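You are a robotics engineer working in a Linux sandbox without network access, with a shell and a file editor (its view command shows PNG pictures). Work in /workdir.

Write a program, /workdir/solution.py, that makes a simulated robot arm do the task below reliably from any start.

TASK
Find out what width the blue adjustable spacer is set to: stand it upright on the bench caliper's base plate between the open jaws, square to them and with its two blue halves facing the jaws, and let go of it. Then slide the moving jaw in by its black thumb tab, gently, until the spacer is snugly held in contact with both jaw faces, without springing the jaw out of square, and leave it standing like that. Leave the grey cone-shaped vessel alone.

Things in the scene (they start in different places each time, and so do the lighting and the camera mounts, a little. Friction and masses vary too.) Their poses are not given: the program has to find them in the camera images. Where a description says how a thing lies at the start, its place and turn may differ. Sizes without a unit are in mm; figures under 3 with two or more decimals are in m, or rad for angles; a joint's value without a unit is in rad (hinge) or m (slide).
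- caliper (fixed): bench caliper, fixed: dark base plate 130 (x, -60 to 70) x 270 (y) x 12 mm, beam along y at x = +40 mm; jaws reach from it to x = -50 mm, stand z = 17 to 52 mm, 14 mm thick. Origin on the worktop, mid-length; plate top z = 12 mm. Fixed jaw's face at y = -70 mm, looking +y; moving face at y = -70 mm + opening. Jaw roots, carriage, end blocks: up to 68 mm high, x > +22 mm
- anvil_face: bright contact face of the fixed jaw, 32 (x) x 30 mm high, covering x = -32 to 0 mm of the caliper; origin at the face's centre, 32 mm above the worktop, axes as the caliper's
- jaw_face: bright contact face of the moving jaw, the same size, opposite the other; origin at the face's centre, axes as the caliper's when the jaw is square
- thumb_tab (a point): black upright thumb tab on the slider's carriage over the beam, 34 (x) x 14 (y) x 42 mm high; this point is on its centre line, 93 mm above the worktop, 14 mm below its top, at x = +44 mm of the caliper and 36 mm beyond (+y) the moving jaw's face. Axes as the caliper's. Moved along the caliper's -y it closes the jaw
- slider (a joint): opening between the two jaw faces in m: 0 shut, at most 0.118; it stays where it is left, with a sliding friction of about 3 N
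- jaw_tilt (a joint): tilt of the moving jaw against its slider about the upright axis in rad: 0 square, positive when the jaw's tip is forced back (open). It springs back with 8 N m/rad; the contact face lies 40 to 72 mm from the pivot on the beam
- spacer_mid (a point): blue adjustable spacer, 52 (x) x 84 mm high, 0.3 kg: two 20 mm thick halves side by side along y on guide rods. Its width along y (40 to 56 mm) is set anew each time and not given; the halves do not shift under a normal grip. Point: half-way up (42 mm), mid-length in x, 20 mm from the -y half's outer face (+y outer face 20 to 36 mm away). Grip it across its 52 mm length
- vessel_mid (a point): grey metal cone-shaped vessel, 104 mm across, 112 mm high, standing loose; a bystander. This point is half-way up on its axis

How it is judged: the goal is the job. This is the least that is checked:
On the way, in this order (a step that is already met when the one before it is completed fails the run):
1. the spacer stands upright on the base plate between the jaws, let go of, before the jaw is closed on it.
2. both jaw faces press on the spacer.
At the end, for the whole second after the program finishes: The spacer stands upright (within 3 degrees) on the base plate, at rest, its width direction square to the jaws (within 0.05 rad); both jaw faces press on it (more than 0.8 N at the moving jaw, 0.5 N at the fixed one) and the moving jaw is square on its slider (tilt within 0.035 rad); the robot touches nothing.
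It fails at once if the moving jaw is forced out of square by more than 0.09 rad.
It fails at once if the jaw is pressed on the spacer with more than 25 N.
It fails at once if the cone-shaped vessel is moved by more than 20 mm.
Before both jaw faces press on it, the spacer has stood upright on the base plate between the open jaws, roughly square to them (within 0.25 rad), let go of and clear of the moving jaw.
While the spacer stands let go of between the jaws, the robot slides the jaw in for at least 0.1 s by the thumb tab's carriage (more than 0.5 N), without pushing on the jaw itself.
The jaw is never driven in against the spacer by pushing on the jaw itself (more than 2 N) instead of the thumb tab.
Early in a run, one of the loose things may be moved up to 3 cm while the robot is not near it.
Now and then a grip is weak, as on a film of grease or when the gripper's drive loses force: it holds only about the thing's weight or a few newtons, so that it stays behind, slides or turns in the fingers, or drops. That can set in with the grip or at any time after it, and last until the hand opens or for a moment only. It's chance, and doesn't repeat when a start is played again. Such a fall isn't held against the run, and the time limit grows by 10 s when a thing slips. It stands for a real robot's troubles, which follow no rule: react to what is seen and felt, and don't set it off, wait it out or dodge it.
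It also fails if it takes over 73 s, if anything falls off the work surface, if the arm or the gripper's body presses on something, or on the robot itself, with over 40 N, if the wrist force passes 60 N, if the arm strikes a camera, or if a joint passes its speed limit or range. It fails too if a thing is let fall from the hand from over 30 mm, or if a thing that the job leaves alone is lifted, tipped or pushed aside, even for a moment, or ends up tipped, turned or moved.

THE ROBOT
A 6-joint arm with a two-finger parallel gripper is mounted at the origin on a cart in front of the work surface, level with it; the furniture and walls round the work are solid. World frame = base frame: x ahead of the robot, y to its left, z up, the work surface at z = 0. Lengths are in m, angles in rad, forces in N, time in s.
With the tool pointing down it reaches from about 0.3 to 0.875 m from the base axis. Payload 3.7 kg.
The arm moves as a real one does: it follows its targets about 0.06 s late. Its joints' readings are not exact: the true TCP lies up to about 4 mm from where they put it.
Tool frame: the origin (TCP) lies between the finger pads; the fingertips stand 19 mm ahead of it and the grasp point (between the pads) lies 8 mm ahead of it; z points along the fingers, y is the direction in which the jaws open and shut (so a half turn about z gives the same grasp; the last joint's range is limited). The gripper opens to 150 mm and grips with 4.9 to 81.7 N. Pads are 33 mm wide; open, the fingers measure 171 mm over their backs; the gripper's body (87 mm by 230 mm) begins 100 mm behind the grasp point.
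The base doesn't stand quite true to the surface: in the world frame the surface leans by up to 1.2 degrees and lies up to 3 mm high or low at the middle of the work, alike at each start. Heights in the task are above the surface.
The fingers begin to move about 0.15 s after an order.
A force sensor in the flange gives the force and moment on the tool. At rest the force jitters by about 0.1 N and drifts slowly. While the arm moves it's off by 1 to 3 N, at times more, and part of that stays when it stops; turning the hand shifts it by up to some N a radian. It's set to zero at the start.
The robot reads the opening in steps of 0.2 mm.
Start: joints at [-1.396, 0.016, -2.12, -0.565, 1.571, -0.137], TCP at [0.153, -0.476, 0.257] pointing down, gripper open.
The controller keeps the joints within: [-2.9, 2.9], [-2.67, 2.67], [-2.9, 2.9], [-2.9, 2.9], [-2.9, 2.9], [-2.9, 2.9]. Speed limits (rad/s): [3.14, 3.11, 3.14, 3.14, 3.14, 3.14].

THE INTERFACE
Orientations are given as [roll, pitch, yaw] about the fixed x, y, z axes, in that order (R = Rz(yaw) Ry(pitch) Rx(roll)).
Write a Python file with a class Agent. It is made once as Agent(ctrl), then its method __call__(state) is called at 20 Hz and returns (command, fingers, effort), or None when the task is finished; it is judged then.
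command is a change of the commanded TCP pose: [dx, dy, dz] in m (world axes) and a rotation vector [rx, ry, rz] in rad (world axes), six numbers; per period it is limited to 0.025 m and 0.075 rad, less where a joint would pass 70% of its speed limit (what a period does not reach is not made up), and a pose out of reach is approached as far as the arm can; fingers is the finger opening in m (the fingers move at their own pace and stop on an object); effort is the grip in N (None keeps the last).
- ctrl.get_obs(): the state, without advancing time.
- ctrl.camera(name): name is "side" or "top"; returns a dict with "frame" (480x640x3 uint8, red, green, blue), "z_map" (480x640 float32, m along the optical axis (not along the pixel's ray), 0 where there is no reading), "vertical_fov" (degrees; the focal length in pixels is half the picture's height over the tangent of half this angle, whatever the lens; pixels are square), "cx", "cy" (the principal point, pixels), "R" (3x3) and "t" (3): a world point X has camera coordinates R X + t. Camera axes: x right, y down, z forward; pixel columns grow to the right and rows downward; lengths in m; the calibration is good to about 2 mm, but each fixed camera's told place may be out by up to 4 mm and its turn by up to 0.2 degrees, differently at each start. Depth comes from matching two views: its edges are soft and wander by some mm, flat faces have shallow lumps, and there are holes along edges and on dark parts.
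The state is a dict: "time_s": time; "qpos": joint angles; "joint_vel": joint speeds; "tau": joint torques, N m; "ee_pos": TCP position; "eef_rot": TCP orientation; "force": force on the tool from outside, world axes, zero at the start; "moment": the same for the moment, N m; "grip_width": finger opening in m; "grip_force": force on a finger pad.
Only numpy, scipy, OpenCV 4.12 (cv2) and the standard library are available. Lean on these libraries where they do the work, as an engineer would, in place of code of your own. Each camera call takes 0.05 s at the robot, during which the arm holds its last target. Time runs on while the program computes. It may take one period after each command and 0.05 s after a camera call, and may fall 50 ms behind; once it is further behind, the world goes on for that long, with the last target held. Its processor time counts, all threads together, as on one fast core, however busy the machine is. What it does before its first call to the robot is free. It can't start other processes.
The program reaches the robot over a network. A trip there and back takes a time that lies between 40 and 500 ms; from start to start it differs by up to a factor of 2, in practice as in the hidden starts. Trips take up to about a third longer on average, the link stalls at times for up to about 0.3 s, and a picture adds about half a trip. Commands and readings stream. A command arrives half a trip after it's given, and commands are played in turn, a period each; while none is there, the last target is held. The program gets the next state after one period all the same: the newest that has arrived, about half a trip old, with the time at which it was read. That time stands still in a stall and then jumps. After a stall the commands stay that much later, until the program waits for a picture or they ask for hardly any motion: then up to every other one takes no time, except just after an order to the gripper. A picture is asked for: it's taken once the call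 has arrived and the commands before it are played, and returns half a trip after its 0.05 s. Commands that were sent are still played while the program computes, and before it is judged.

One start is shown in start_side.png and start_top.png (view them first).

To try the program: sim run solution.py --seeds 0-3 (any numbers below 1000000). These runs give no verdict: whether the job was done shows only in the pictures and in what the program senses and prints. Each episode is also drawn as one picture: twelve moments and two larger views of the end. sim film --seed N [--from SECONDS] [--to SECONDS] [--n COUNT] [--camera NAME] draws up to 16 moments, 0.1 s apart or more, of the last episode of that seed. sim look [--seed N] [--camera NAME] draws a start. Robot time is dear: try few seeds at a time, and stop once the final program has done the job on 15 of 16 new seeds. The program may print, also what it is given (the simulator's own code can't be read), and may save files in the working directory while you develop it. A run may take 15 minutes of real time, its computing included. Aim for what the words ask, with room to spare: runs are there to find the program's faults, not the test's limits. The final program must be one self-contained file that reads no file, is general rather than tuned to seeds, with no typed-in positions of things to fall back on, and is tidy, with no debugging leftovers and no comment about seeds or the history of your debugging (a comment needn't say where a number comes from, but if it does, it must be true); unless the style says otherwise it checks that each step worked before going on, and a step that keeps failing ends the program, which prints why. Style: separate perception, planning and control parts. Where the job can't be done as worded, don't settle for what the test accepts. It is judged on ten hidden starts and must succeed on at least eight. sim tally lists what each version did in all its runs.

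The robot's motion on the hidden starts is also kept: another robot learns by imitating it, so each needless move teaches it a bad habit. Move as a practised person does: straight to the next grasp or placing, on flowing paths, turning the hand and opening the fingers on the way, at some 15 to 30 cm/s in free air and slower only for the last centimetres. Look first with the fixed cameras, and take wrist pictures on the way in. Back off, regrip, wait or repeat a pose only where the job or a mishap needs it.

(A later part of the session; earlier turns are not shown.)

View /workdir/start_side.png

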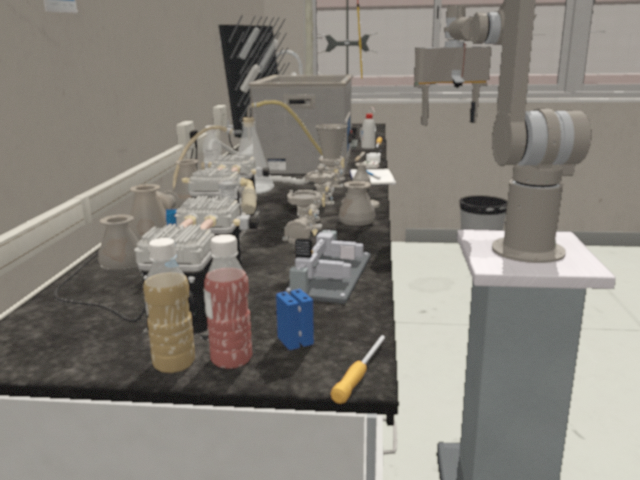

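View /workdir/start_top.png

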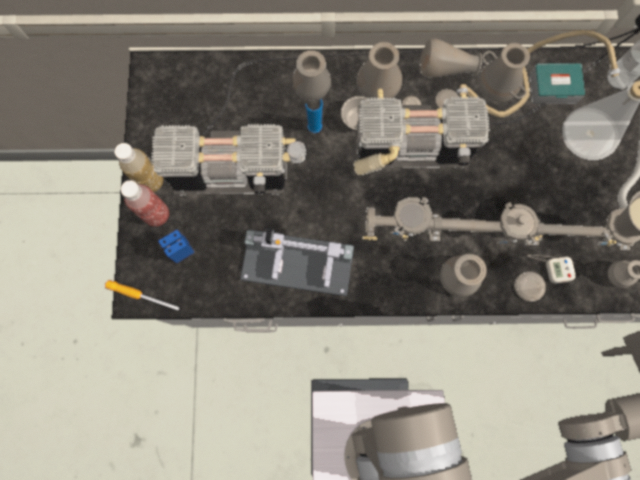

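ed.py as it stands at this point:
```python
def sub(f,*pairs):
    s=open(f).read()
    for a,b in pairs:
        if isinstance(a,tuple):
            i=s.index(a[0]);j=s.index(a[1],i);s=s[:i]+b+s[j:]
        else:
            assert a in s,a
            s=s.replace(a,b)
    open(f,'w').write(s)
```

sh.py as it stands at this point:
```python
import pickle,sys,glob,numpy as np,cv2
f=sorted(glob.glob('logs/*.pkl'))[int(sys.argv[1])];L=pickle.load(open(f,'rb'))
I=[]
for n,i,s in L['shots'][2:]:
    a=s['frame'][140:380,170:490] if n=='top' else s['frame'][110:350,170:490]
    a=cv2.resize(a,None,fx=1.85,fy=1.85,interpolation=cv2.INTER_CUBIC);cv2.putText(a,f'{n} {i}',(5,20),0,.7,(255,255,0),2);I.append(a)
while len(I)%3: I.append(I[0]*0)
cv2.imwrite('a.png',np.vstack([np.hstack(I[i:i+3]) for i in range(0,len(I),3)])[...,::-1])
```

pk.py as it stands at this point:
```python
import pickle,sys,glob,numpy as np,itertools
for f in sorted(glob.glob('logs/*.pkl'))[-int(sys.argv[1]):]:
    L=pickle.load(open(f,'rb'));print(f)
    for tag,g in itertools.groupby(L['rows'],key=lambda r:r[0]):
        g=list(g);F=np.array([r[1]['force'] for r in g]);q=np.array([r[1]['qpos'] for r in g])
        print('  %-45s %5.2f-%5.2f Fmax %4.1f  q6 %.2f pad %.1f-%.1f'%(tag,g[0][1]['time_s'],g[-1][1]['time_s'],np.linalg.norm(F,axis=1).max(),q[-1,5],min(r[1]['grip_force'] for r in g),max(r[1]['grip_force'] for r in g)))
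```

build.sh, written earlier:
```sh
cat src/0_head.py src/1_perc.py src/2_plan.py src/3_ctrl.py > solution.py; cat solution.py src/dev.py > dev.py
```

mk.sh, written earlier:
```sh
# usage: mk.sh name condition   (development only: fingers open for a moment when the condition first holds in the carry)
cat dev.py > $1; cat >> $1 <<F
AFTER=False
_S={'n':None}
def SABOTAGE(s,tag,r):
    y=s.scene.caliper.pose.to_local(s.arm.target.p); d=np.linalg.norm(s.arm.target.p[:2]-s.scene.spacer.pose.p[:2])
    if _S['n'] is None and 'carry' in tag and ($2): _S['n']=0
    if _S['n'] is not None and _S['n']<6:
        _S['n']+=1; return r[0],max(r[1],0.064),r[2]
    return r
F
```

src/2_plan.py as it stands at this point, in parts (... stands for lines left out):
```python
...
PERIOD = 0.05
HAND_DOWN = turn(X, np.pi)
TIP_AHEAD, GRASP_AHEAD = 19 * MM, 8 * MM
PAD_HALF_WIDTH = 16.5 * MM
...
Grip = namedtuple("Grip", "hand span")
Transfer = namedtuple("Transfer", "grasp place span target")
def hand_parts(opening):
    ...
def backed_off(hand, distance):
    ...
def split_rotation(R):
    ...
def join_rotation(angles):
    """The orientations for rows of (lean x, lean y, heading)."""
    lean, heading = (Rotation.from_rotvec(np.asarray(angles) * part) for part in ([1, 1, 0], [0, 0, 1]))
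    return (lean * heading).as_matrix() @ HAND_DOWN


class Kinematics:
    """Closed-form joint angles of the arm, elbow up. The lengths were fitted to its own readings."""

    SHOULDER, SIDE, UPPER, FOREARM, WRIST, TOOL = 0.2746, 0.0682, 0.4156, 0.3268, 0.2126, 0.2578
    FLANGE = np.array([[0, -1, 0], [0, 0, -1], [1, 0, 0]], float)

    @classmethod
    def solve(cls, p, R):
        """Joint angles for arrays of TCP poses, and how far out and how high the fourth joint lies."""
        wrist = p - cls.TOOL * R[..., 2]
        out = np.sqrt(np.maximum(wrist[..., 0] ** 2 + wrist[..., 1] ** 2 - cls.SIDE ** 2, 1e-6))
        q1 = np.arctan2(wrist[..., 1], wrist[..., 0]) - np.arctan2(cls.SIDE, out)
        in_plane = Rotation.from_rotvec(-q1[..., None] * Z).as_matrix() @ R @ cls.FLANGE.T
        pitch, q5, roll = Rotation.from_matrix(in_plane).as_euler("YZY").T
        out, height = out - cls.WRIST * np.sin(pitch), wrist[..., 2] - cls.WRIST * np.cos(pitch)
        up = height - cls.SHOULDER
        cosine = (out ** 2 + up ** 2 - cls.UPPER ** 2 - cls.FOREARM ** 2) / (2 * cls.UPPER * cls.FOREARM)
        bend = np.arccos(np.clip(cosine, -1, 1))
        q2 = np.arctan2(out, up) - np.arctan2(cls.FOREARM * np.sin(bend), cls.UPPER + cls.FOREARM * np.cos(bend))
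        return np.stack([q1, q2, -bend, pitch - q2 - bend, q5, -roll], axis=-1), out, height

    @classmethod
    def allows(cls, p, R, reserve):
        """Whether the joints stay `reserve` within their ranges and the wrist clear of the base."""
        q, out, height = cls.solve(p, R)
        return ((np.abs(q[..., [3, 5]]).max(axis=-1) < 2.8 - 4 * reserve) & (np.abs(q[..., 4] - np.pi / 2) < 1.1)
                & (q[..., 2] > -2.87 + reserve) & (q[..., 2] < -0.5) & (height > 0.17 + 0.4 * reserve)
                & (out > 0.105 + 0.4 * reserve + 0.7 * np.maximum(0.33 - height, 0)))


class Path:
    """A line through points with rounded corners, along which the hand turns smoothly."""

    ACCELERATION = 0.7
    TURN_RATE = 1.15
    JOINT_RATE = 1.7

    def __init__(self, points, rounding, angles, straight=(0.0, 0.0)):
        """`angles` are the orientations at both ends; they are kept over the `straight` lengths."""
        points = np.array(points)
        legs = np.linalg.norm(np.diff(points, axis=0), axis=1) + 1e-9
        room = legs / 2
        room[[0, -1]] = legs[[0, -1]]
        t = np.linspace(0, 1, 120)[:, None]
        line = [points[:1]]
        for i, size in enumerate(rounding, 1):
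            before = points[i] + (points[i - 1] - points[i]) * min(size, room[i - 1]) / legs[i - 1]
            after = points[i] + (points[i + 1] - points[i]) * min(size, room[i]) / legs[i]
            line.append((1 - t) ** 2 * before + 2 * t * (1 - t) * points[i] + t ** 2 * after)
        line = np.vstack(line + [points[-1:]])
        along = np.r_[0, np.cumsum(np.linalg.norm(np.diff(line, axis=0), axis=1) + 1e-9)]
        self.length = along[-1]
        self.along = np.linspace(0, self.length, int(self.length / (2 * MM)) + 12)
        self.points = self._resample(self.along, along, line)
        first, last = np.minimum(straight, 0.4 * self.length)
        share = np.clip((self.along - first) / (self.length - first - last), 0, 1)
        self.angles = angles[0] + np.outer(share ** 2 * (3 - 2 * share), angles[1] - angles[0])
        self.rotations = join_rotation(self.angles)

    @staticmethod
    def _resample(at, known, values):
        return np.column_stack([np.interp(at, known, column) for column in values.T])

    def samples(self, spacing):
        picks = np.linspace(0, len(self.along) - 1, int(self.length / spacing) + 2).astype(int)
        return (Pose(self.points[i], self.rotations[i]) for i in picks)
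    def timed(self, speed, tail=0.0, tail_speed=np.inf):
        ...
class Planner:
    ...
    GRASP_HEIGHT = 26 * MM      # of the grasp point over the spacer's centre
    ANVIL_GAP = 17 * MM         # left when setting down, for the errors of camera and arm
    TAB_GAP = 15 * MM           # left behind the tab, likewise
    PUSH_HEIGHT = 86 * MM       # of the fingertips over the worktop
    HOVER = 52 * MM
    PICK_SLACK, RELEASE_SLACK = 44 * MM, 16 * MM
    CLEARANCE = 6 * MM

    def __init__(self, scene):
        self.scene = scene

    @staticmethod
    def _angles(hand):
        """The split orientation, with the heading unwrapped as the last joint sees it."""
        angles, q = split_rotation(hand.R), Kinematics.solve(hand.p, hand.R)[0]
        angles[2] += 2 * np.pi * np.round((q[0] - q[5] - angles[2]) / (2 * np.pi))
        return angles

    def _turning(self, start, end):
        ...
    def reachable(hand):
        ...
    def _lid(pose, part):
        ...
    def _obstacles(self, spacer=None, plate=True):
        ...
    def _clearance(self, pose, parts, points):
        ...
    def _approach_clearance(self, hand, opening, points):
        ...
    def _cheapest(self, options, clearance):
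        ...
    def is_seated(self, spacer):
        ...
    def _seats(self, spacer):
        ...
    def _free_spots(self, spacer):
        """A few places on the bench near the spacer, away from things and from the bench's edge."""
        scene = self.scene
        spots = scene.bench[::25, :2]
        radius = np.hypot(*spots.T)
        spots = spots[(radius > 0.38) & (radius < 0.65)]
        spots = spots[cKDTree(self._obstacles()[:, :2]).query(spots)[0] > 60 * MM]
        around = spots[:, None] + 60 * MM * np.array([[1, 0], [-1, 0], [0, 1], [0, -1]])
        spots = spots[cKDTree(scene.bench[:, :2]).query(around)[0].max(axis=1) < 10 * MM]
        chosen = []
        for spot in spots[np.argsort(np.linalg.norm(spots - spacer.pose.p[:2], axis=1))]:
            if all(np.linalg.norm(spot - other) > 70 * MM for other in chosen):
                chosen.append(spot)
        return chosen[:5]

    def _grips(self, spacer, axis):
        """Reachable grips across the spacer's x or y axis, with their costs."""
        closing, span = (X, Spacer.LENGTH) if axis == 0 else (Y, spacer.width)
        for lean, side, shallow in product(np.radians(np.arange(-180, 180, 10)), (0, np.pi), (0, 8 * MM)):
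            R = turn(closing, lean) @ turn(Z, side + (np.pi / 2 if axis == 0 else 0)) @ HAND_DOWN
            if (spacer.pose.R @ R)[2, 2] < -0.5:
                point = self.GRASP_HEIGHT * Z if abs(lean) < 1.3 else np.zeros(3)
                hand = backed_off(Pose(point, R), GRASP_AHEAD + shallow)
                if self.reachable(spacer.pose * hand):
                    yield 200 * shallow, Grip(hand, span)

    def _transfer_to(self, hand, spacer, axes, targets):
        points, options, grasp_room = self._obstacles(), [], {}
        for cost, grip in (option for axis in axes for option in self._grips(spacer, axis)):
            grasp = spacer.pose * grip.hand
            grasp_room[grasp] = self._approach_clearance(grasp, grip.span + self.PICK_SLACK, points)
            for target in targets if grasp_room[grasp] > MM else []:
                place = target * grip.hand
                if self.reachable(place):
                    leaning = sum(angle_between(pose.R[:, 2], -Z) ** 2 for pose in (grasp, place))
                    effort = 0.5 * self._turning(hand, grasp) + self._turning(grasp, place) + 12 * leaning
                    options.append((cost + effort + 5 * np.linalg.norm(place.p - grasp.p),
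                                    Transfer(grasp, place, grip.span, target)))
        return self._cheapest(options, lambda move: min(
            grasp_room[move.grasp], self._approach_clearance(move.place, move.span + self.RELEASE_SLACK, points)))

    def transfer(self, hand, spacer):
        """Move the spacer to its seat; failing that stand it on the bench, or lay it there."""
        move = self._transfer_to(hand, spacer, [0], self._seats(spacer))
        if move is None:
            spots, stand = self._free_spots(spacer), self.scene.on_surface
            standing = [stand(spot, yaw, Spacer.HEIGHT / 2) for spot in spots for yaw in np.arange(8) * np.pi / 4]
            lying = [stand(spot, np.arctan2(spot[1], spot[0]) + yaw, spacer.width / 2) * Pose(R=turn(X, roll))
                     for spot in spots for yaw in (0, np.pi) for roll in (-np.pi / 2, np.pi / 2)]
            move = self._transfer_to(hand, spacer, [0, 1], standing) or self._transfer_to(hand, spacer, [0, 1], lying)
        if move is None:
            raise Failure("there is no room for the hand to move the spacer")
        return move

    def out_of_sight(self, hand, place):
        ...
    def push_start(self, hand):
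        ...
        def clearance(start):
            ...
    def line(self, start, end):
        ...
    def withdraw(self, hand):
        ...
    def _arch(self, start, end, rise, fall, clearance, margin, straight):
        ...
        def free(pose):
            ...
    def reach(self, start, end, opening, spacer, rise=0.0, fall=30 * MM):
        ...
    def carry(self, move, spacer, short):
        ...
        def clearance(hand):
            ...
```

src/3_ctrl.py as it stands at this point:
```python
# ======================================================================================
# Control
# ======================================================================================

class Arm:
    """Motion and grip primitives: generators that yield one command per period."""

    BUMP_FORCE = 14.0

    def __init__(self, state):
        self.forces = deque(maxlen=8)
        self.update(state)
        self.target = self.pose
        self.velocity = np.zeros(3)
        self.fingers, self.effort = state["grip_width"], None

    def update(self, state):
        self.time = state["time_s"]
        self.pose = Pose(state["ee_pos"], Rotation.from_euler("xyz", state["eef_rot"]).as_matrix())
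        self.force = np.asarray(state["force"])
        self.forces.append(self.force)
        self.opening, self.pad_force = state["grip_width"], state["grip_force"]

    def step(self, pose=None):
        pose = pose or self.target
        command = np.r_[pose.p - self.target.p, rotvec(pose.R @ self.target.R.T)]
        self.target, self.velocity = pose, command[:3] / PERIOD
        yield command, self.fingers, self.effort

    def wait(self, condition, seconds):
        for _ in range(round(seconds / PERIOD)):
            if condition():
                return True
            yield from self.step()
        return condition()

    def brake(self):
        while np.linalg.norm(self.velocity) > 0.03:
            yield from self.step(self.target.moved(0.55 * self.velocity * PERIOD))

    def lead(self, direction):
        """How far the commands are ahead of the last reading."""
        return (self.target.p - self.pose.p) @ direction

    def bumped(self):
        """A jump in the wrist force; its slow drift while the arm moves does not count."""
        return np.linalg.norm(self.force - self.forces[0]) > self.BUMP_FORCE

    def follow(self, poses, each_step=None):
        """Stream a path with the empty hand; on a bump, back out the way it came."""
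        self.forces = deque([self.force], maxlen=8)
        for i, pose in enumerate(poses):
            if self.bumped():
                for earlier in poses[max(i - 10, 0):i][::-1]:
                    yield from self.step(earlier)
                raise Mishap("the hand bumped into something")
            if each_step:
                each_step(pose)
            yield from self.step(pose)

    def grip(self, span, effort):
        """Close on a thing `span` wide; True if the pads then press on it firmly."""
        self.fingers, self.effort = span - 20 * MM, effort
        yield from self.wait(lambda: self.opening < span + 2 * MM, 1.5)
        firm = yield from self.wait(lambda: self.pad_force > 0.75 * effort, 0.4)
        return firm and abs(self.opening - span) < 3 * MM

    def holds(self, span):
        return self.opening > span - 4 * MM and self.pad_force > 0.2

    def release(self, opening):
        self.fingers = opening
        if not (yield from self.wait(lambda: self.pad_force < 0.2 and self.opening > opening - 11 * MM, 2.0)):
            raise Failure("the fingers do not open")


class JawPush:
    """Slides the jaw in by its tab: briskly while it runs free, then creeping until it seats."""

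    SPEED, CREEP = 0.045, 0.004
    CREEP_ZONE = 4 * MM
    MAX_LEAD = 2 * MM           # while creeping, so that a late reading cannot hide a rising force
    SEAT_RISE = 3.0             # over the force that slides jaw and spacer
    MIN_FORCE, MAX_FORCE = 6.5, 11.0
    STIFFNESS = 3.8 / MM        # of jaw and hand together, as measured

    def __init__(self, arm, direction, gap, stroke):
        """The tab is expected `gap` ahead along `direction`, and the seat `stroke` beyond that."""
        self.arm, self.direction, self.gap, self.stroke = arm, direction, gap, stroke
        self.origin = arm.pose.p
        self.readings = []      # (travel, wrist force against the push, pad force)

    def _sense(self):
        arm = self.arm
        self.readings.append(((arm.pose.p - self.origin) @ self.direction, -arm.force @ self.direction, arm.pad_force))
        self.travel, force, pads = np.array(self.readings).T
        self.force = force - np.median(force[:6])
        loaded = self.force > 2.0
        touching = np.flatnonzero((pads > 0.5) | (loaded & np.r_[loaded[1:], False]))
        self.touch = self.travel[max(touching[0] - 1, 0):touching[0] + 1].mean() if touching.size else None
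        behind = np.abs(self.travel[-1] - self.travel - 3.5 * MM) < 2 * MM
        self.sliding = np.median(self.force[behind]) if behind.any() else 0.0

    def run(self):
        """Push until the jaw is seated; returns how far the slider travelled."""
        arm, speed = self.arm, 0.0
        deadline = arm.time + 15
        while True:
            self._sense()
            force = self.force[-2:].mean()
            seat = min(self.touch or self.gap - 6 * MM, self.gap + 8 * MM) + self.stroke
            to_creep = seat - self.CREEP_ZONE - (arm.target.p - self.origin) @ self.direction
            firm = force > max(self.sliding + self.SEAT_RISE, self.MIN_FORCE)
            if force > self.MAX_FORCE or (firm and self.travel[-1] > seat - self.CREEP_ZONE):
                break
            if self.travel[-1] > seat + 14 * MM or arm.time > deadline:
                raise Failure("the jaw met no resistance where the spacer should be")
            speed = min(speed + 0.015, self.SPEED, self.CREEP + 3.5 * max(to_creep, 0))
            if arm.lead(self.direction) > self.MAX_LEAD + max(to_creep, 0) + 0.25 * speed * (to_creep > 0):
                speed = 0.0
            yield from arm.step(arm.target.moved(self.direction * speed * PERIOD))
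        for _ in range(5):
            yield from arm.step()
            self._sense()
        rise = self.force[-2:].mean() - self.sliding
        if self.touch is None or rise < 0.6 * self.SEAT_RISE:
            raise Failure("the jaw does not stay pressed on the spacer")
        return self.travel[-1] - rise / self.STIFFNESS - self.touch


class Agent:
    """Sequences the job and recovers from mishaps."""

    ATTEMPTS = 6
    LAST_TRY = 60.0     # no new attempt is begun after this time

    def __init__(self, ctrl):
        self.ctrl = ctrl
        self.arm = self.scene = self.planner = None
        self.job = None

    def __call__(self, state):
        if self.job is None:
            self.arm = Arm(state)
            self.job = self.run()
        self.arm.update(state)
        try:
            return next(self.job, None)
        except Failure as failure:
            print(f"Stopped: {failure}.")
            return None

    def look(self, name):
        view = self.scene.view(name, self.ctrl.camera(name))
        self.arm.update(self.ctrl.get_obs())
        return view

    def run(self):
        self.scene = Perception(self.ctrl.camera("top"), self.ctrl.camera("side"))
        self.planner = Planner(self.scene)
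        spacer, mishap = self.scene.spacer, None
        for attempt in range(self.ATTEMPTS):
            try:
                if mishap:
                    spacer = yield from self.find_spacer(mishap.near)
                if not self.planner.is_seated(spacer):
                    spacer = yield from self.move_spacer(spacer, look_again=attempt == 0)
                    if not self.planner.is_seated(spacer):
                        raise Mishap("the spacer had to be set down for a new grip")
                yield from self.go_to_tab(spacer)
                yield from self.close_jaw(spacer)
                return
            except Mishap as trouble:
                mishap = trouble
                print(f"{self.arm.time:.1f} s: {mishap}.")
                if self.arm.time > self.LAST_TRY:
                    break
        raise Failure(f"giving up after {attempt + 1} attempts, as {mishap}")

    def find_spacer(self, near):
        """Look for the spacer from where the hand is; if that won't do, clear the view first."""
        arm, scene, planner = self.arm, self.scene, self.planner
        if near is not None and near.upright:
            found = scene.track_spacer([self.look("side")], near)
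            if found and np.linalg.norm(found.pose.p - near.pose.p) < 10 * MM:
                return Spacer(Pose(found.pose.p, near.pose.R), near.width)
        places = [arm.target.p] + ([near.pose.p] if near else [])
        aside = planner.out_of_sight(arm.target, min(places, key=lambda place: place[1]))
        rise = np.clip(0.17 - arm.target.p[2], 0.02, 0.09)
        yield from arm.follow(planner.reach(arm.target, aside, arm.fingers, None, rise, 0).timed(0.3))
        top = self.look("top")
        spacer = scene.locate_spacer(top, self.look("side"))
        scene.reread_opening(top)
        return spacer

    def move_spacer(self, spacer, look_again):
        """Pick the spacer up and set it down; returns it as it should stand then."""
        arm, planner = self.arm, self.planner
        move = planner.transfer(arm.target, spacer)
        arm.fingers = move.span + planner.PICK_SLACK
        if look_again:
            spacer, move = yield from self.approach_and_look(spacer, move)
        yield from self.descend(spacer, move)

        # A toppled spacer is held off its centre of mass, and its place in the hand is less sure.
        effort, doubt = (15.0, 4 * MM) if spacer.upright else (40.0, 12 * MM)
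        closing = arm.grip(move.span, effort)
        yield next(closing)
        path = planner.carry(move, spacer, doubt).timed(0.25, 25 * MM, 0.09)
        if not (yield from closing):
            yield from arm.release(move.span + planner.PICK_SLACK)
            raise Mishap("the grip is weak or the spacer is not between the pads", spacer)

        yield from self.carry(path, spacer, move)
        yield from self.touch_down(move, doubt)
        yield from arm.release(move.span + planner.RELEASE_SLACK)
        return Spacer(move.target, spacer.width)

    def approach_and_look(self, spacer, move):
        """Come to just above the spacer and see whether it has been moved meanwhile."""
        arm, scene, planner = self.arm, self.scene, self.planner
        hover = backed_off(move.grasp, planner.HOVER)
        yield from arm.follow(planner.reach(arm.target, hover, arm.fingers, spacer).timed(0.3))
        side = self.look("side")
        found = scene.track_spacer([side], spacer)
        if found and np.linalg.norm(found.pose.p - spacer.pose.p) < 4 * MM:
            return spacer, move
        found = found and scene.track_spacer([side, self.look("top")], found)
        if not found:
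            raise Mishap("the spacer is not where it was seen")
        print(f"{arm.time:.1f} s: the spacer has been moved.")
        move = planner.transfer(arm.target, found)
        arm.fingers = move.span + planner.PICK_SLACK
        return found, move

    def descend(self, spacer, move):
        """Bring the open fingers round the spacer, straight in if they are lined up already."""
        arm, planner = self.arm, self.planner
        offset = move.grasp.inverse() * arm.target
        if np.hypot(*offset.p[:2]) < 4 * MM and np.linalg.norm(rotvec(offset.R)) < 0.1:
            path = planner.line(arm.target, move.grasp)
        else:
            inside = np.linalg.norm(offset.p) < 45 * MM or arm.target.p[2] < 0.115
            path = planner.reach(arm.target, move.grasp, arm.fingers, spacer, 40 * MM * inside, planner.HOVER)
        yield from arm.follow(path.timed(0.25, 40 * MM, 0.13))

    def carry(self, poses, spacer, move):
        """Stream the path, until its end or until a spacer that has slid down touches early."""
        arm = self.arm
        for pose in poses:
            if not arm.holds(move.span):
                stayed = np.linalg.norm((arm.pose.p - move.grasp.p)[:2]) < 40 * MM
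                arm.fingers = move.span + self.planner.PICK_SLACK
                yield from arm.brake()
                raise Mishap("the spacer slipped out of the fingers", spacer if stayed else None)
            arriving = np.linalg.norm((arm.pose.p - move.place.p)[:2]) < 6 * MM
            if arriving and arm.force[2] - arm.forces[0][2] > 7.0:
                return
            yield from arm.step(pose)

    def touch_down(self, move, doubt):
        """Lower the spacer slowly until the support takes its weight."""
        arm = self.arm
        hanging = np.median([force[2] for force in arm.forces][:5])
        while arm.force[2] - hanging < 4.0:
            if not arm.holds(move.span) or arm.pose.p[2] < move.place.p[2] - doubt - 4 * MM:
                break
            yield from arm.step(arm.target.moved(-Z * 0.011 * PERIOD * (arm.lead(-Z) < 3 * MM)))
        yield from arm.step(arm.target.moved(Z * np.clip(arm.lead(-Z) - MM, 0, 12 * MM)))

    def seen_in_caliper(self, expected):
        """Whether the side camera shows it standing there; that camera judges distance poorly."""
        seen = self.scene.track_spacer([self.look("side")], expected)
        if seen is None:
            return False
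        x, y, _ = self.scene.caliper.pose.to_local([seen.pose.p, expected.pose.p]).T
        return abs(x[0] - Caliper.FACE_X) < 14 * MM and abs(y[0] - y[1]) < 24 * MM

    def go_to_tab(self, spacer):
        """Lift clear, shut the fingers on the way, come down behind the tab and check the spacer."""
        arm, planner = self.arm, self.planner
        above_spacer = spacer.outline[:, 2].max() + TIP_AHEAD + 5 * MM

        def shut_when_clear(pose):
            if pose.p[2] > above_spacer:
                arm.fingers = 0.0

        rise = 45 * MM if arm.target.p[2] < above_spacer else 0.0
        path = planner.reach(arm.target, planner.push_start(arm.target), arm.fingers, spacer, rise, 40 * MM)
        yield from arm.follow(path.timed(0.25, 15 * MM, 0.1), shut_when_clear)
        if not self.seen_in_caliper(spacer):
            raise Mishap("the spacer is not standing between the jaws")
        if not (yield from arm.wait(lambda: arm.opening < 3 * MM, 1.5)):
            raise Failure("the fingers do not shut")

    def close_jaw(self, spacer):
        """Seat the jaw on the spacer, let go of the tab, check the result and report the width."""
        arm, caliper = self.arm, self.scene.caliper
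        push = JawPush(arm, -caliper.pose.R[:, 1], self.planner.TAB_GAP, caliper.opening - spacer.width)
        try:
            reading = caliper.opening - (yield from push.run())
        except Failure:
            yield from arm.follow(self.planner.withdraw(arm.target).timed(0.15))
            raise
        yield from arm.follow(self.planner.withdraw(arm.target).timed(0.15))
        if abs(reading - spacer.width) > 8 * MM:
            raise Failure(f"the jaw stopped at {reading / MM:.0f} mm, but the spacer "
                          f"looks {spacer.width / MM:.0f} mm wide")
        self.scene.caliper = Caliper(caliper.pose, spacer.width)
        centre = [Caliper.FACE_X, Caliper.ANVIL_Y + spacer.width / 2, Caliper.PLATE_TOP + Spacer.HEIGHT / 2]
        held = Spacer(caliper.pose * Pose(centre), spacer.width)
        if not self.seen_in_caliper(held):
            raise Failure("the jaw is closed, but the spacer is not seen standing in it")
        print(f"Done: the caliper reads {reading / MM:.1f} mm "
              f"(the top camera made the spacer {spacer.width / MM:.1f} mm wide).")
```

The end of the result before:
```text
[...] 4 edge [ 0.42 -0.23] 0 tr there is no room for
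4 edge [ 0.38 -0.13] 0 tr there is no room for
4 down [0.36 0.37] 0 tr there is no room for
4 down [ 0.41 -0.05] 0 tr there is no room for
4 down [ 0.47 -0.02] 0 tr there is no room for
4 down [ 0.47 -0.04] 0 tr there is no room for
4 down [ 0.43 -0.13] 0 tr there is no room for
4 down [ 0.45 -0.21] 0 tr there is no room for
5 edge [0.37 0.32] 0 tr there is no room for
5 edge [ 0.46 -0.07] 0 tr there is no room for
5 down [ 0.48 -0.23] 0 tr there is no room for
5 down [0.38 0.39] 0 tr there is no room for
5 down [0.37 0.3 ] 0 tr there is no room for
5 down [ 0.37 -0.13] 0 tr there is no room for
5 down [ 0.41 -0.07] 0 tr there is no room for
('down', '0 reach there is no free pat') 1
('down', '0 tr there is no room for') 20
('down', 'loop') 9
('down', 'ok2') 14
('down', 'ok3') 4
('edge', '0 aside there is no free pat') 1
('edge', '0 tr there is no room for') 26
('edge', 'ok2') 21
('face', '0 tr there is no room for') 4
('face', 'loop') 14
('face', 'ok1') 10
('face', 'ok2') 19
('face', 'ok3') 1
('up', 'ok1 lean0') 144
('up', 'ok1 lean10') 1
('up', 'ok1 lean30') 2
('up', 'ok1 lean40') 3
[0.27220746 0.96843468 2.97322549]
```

```bash
cd /workdir; python3 - <<'E'
from ed import sub
sub('src/2_plan.py',
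(("    def _grips","    def _transfer_to"),'''    def _grip(self, spacer, axis, lean, side, shallow=0.0):
        """A grip across the spacer's x (0) or y (1) axis, leaning away from its top by `lean`."""
        closing, span, heading = (X, Spacer.LENGTH, np.pi / 2) if axis == 0 else (Y, spacer.width, 0.0)
        point = self.GRASP_HEIGHT * Z if abs(lean) < 1.3 else np.zeros(3)
        R = turn(closing, lean) @ turn(Z, heading + side) @ HAND_DOWN
        return Grip(backed_off(Pose(point, R), GRASP_AHEAD + shallow), span)

    def _grasp_room(self, pose, grip, points):
        grasp = pose * grip.hand
        return self._approach_clearance(grasp, grip.span + self.PICK_SLACK, points) if self.reachable(grasp) else 0.0

'''),
(("        points, options, grasp_room","            for target in targets"),'''        points, options, grasp_room = self._obstacles(), [], {}
        for axis, lean, side, shallow in product(axes, np.radians(np.arange(-180, 180, 10)), (0, np.pi), (0, 8 * MM)):
            grip = self._grip(spacer, axis, lean, side, shallow)
            grasp = spacer.pose * grip.hand
            grasp_room[grasp] = self._grasp_room(spacer.pose, grip, points)
'''),
("options.append((cost + effort + 5","options.append((effort + 200 * shallow + 5"),
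("[:150]","[:400]"),
(("    def transfer(","        if move is None:\n            raise"),'''    def _lying_places(self, spacer, spots):
        """Lying poses at the spots: those from which the spacer can be stood up, and the others."""
        points, handy, awkward = self._obstacles(), [], []
        for spot, yaw, axis, roll in product(spots, np.arange(8) * np.pi / 4, (0, 1), (-1, 1)):
            pose = (self.scene.on_surface(spot, yaw, spacer.hull.half[1 - axis])
                    * Pose(R=turn((X, Y)[axis], roll * np.pi / 2)))
            grips = [self._grip(spacer, axis, -roll * np.radians(40), side, 8 * MM) for side in (0, np.pi)]
            roomy = any(self._grasp_room(pose, grip, points) > self.CLEARANCE for grip in grips)
            (handy if roomy else awkward).append(pose)
        return handy, awkward

    def _interim_transfer(self, hand, spacer):
        """For a spacer that cannot go straight to its seat: stand it up, or lay it more handily."""
        spots = self._free_spots(spacer)
        standing = [self.scene.on_surface(spot, yaw, Spacer.HEIGHT / 2)
                    for spot in spots for yaw in np.arange(8) * np.pi / 4]
        move = self._transfer_to(hand, spacer, (0, 1), standing)
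        if move is None:
            handy, awkward = self._lying_places(spacer, spots)
            move = self._transfer_to(hand, spacer, (0, 1), handy)
            if move is None and spacer.pose.R[2, 2] < -0.7:
                move = self._transfer_to(hand, spacer, (0, 1), awkward)
        return move

    def transfer(self, hand, spacer):
        """The next move of the spacer: to its seat if that can be done with one grip."""
        move = self._transfer_to(hand, spacer, (0,), self._seats(spacer)) or self._interim_transfer(hand, spacer)
'''),
("return chosen[:5]","return chosen[:6]"))
E
sh build.sh; time OMP_NUM_THREADS=1 python3 tr.py 0 8
```

```text
0 face [ 0.49 -0.22] 0 tr there is no room for
0 edge [0.45 0.02] 0 aside there is no free pat
0 down [ 0.47 -0.01] 0 tr there is no room for
0 down [ 0.39 -0.07] 0 tr there is no room for
0 down [ 0.4  -0.03] 0 tr there is no room for
0 down [ 0.43 -0.1 ] 0 tr there is no room for
0 down [ 0.42 -0.04] 0 tr there is no room for
1 down [ 0.4  -0.05] 0 tr there is no room for
2 face [ 0.37 -0.1 ] 0 tr there is no room for
2 edge [ 0.37 -0.1 ] 0 tr there is no room for
2 edge [ 0.46 -0.03] 0 tr there is no room for
2 down [0.38 0.3 ] 0 carry there is no free pat
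3 down [0.49 0.31] 0 reach there is no free pat
4 down [ 0.42 -0.05] 0 tr there is no room for
5 face [ 0.38 -0.1 ] 0 carry there is no free pat
('down', '0 carry there is no free pat') 1
('down', '0 reach there is no free pat') 1
('down', '0 tr there is no room for') 7
('down', 'ok2') 13
('down', 'ok3') 24
('down', 'ok4') 2
('edge', '0 aside there is no free pat') 1
('edge', '0 tr there is no room for') 2
('edge', 'ok2') 19
('edge', 'ok3') 26
('face', '0 carry there is no free pat') 1
('face', '0 tr there is no room for') 2
('face', 'ok1') 9
('face', 'ok2') 36
[0.97850611 1.65467038 3.28884932]

real	2m36.619s
user	2m36.308s
sys	0m0.213s
```

```bash
cd /workdir; python3 - <<'E'
from ed import sub
sub('src/2_plan.py',
(('''    @staticmethod
    def reachable''','''    @staticmethod
    def _lid'''),'''    def reachable(self, hand):
        """Whether the arm can take this pose, from above, and back away from it."""
        return (hand.R[2, 2] < -0.48 and Kinematics.allows(hand.p, hand.R, 0.05)
                and Kinematics.allows(backed_off(hand, self.HOVER).p, hand.R, 0.02))

'''))
sub('src/3_ctrl.py',
("        rise = np.clip(0.17 - arm.target.p[2], 0.02, 0.09)\n","        rise = planner.HOVER if arm.target.p[2] < 0.15 else 15 * MM\n"),
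('''                    spacer = yield from self.move_spacer(spacer, look_again=attempt == 0)
                    if not self.planner.is_seated(spacer):
                        raise Mishap("the spacer had to be set down for a new grip")
''','''                    toppled = not spacer.upright
                    spacer = yield from self.move_spacer(spacer, look_again=attempt == 0)
                    if toppled or not self.planner.is_seated(spacer):
                        raise Mishap("the spacer has been turned over or set aside, and needs a new look")
'''))
E
sh build.sh;  sh mk.sh dC.py "y[1]>-0.125"; sh mk.sh dD.py "y[1]<0.09"; sim run dC.py --seeds 11-11; sim run dD.py --seeds 12-12;  sim run dC.py --seeds 13-13
```

```text
seed 11: ran (20.97 s, 2.24 s of it while the program computed)
  peaks (forces smoothed over 0.04 s; joint_speed as a share of its limit): {'wrist_N': 18.32, 'joint_speed': 0.54}
  printed:
      track [14.8 -6.5 -0. ] -0.0 0.85
      track [-0.3  0.2 -0. ] -0.01 0.86
    2.9 s: the spacer has been moved.
    7.0 s: the spacer slipped out of the fingers.
      located [ -76.6 -212.2   26. ] [[-0.0, -0.33, 0.95], [-0.0, 0.95, 0.33], [-1.0, 0.0, -0.0]]
    16.5 s: the spacer has been turned over or set aside, and needs a new look.
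    Stopped: the spacer's pose cannot be made out.
    /workdir/logs/1799219024455.pkl
seed 11 drawn, picture: /workdir/pics/film_14_11.png
1 run
seed 12: ran (25.31 s, 1.8 s of it while the program computed)
  peaks (forces smoothed over 0.04 s; joint_speed as a share of its limit): {'wrist_N': 13.64, 'joint_speed': 0.46}
  printed:
      track [-10.    9.3  -0. ] 0.13 0.88
      track [-0.8 -0.7  0. ] -0.03 0.89
    5.2 s: the spacer has been moved.
    7.1 s: the spacer slipped out of the fingers.
      track None None None
      located [-189.4   86.9   42. ] [[-0.2, -0.98, 0.0], [0.98, -0.2, -0.0], [0.0, 0.0, 1.0]]
      track [ 2.2  8.1 -0.1] 0.07 0.92
      push touch 17.3 stroke 54.0/51.7 sliding 3.8 peak 8.5 pad 4.2
      track [ 0.3  3.9 -0. ] 0.05 0.94
    Done: the caliper reads 43.7 mm (the top camera made the spacer 45.9 mm wide).
    /workdir/logs/1799219064523.pkl
seed 12 drawn, picture: /workdir/pics/film_15_12.png
1 run
seed 13: ran (11.67 s, 1.49 s of it while the program computed)
  peaks (forces smoothed over 0.04 s; joint_speed as a share of its limit): {'wrist_N': 5.3, 'joint_speed': 0.31}
  printed:
      track [ -5.3 -21.1   0.3] 0.05 0.84
      track [ 0.2 -7.8  0.1] 0.02 0.87
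    3.0 s: the spacer has been moved.
    7.5 s: the spacer slipped out of the fingers.
      located [-28.4 -23.7  38.9] [[-0.96, 0.0, 0.28], [0.28, 0.0, 0.96], [0.0, 1.0, -0.0]]
    Stopped: there is no room for the hand to move the spacer.
    /workdir/logs/1799219109769.pkl
seed 13 drawn, picture: /workdir/pics/film_16_13.png
1 run
```

View /workdir/pics/film_14_11.png

View /workdir/pics/film_16_13.png

```bash
cd /workdir; python3 sh.py -3; python3 pk.py 3; sim film --seed 12 --from 4.6 --to 8 --n 12
```

View /workdir/a.png

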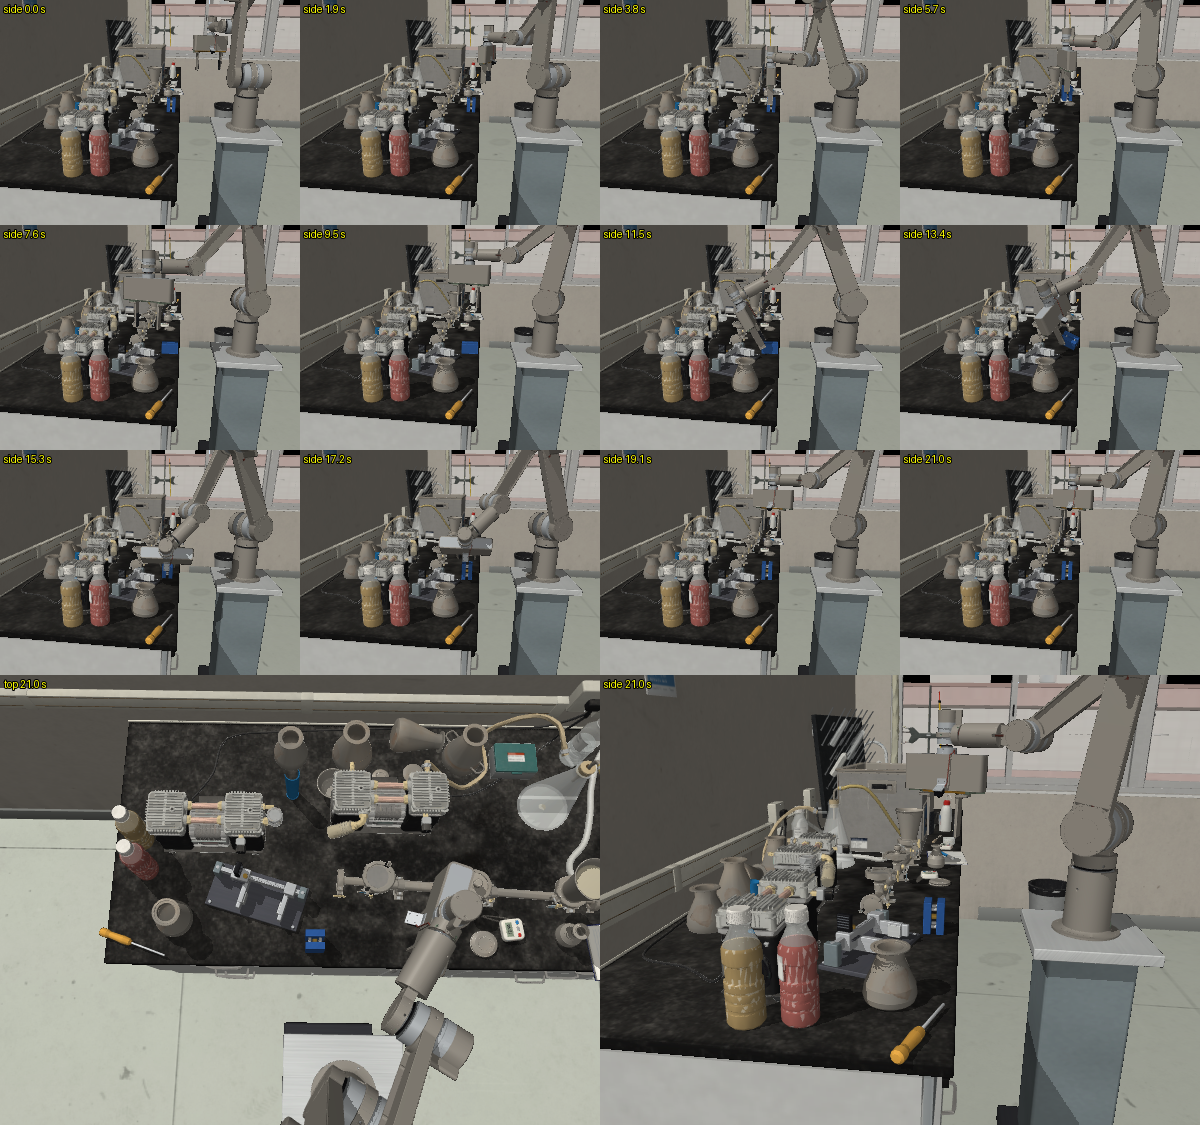

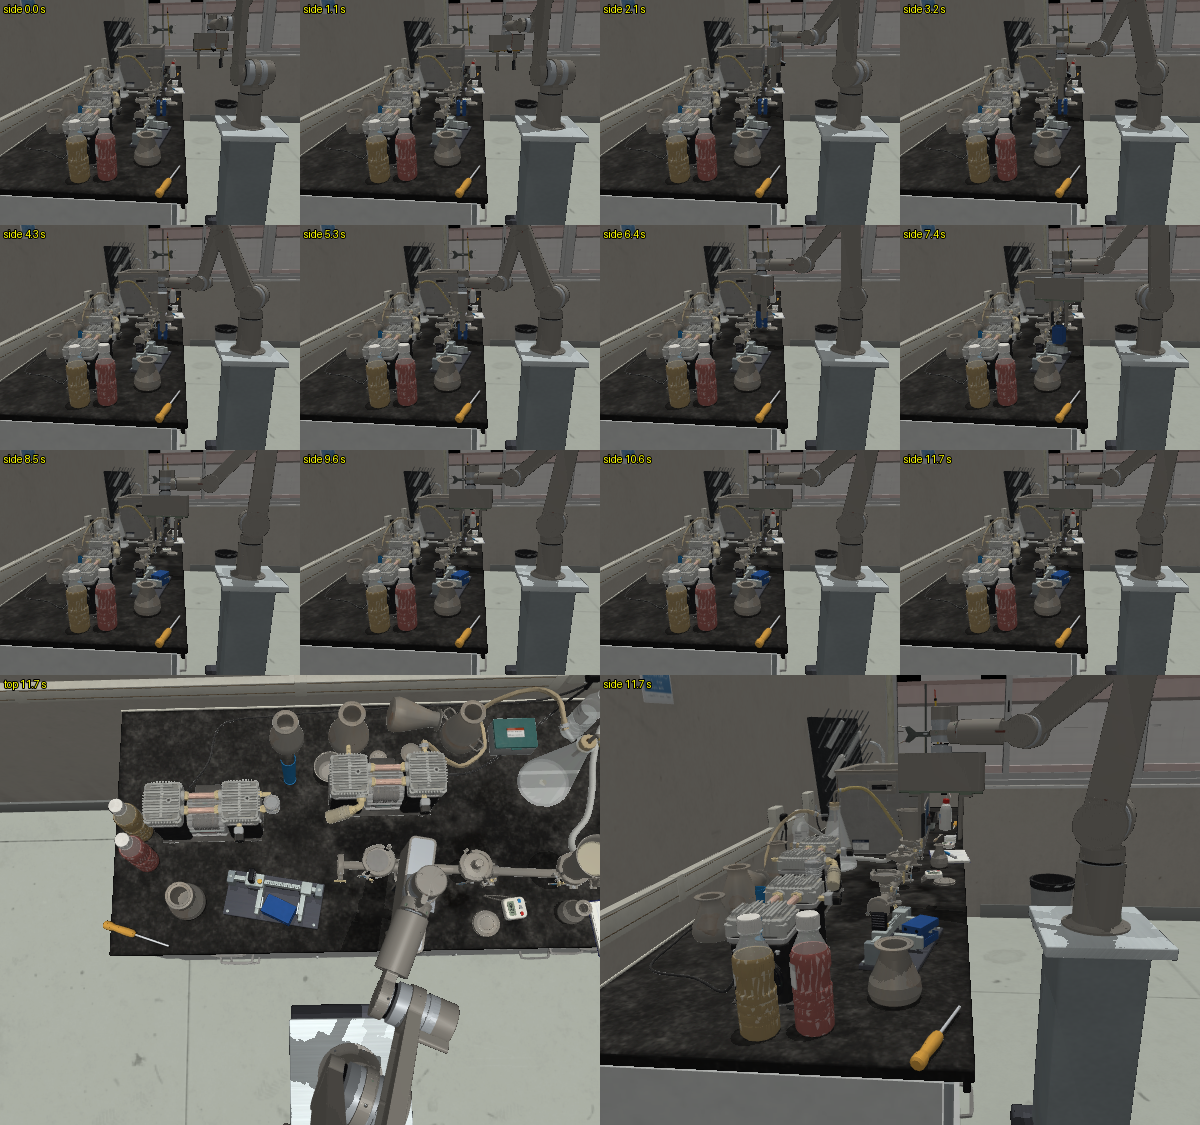

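```text
logs/1799219024455.pkl
  move_spacer/approach_and_look/follow           0.00- 2.48 Fmax  5.0  q6 -0.76 pad 0.0-0.0
  move_spacer/descend/follow                     2.52- 3.67 Fmax  4.5  q6 -0.74 pad 0.0-0.0
                                                 3.71- 3.71 Fmax  3.3  q6 -0.74 pad 0.0-0.0
  move_spacer/grip/wait                          3.72- 4.37 Fmax  4.8  q6 -0.74 pad 0.0-0.5
  move_spacer/carry                              4.42- 6.82 Fmax  7.9  q6 -1.03 pad 15.0-15.1
  move_spacer/carry/brake                        6.86- 6.97 Fmax  6.0  q6 -1.02 pad 0.0-0.0
  find_spacer/follow                             7.02- 8.57 Fmax  7.2  q6 -1.62 pad 0.0-0.0
  move_spacer/descend/follow                     8.62-11.67 Fmax  7.3  q6 -0.03 pad 0.0-0.0
                                                11.72-11.72 Fmax  5.9  q6 -0.03 pad 0.0-0.0
  move_spacer/grip/wait                         11.77-12.22 Fmax  5.9  q6 -0.03 pad 0.0-0.0
  move_spacer/carry                             12.27-14.97 Fmax  8.6  q6 2.44 pad 40.0-40.0
  move_spacer/touch_down                        15.02-16.11 Fmax  9.3  q6 2.44 pad 40.0-40.0
  move_spacer/release/wait                      16.17-16.42 Fmax 20.7  q6 2.44 pad 0.0-40.0
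  find_spacer/follow                            16.47-18.36 Fmax  7.5  q6 1.39 pad 0.0-0.0
                                                18.41-18.41 Fmax  1.6  q6 1.37 pad 0.0-0.0
logs/1799219064523.pkl
  move_spacer/approach_and_look/follow           0.00- 4.56 Fmax  6.3  q6 0.70 pad 0.0-0.0
  move_spacer/descend/follow                     4.62- 5.97 Fmax  2.5  q6 0.66 pad 0.0-0.0
                                                 6.03- 6.03 Fmax  1.5  q6 0.66 pad 0.0-0.0
  move_spacer/grip/wait                          6.07- 6.52 Fmax  2.4  q6 0.66 pad 0.0-0.2
  move_spacer/carry                              6.58- 6.83 Fmax  3.7  q6 0.66 pad 0.3-14.7
  move_spacer/carry/brake                        6.88- 7.03 Fmax  2.1  q6 0.65 pad 0.0-0.0
  find_spacer/follow                             7.08- 9.46 Fmax  3.0  q6 -0.38 pad 0.0-0.0
  move_spacer/descend/follow                     9.51-13.20 Fmax  4.2  q6 0.68 pad 0.0-0.0
                                                13.25-13.25 Fmax  3.0  q6 0.69 pad 0.0-0.0
  move_spacer/grip/wait                         13.30-13.85 Fmax  2.9  q6 0.69 pad 0.0-0.9
  move_spacer/carry                             13.90-16.10 Fmax  5.7  q6 -1.07 pad 15.0-15.0
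  move_spacer/touch_down                        16.15-16.90 Fmax  4.8  q6 -1.07 pad 15.0-15.0
  move_spacer/release/wait                      16.95-17.25 Fmax 14.8  q6 -1.07 pad 0.0-15.0
  go_to_tab/follow                              17.30-18.55 Fmax  5.2  q6 -0.91 pad 0.0-0.0
  close_jaw/_r/run                              18.60-22.90 Fmax 11.9  q6 -1.00 pad 0.0-4.2
  close_jaw/follow                              22.95-23.60 Fmax 11.9  q6 -0.98 pad 0.0-4.2
                                                23.65-23.65 Fmax  3.7  q6 -0.98 pad 0.0-0.0
logs/1799219109769.pkl
  move_spacer/approach_and_look/follow           0.00- 2.63 Fmax  6.5  q6 -0.44 pad 0.0-0.0
  move_spacer/descend/follow                     2.68- 3.82 Fmax  5.0  q6 -0.57 pad 0.0-0.0
                                                 3.87- 3.87 Fmax  4.3  q6 -0.57 pad 0.0-0.0
  move_spacer/grip/wait                          3.91- 5.32 Fmax  5.5  q6 -0.57 pad 0.0-17.0
  move_spacer/carry                              5.36- 7.32 Fmax 12.1  q6 -1.16 pad 14.2-14.3
  move_spacer/carry/brake                        7.37- 7.47 Fmax  7.6  q6 -1.18 pad 0.0-0.0
  find_spacer/follow                             7.52- 8.87 Fmax  8.6  q6 -1.72 pad 0.0-0.0
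                                                 8.92- 8.92 Fmax  6.4  q6 -1.74 pad 0.0-0.0
picture: /workdir/pics/part_2_12.png
```

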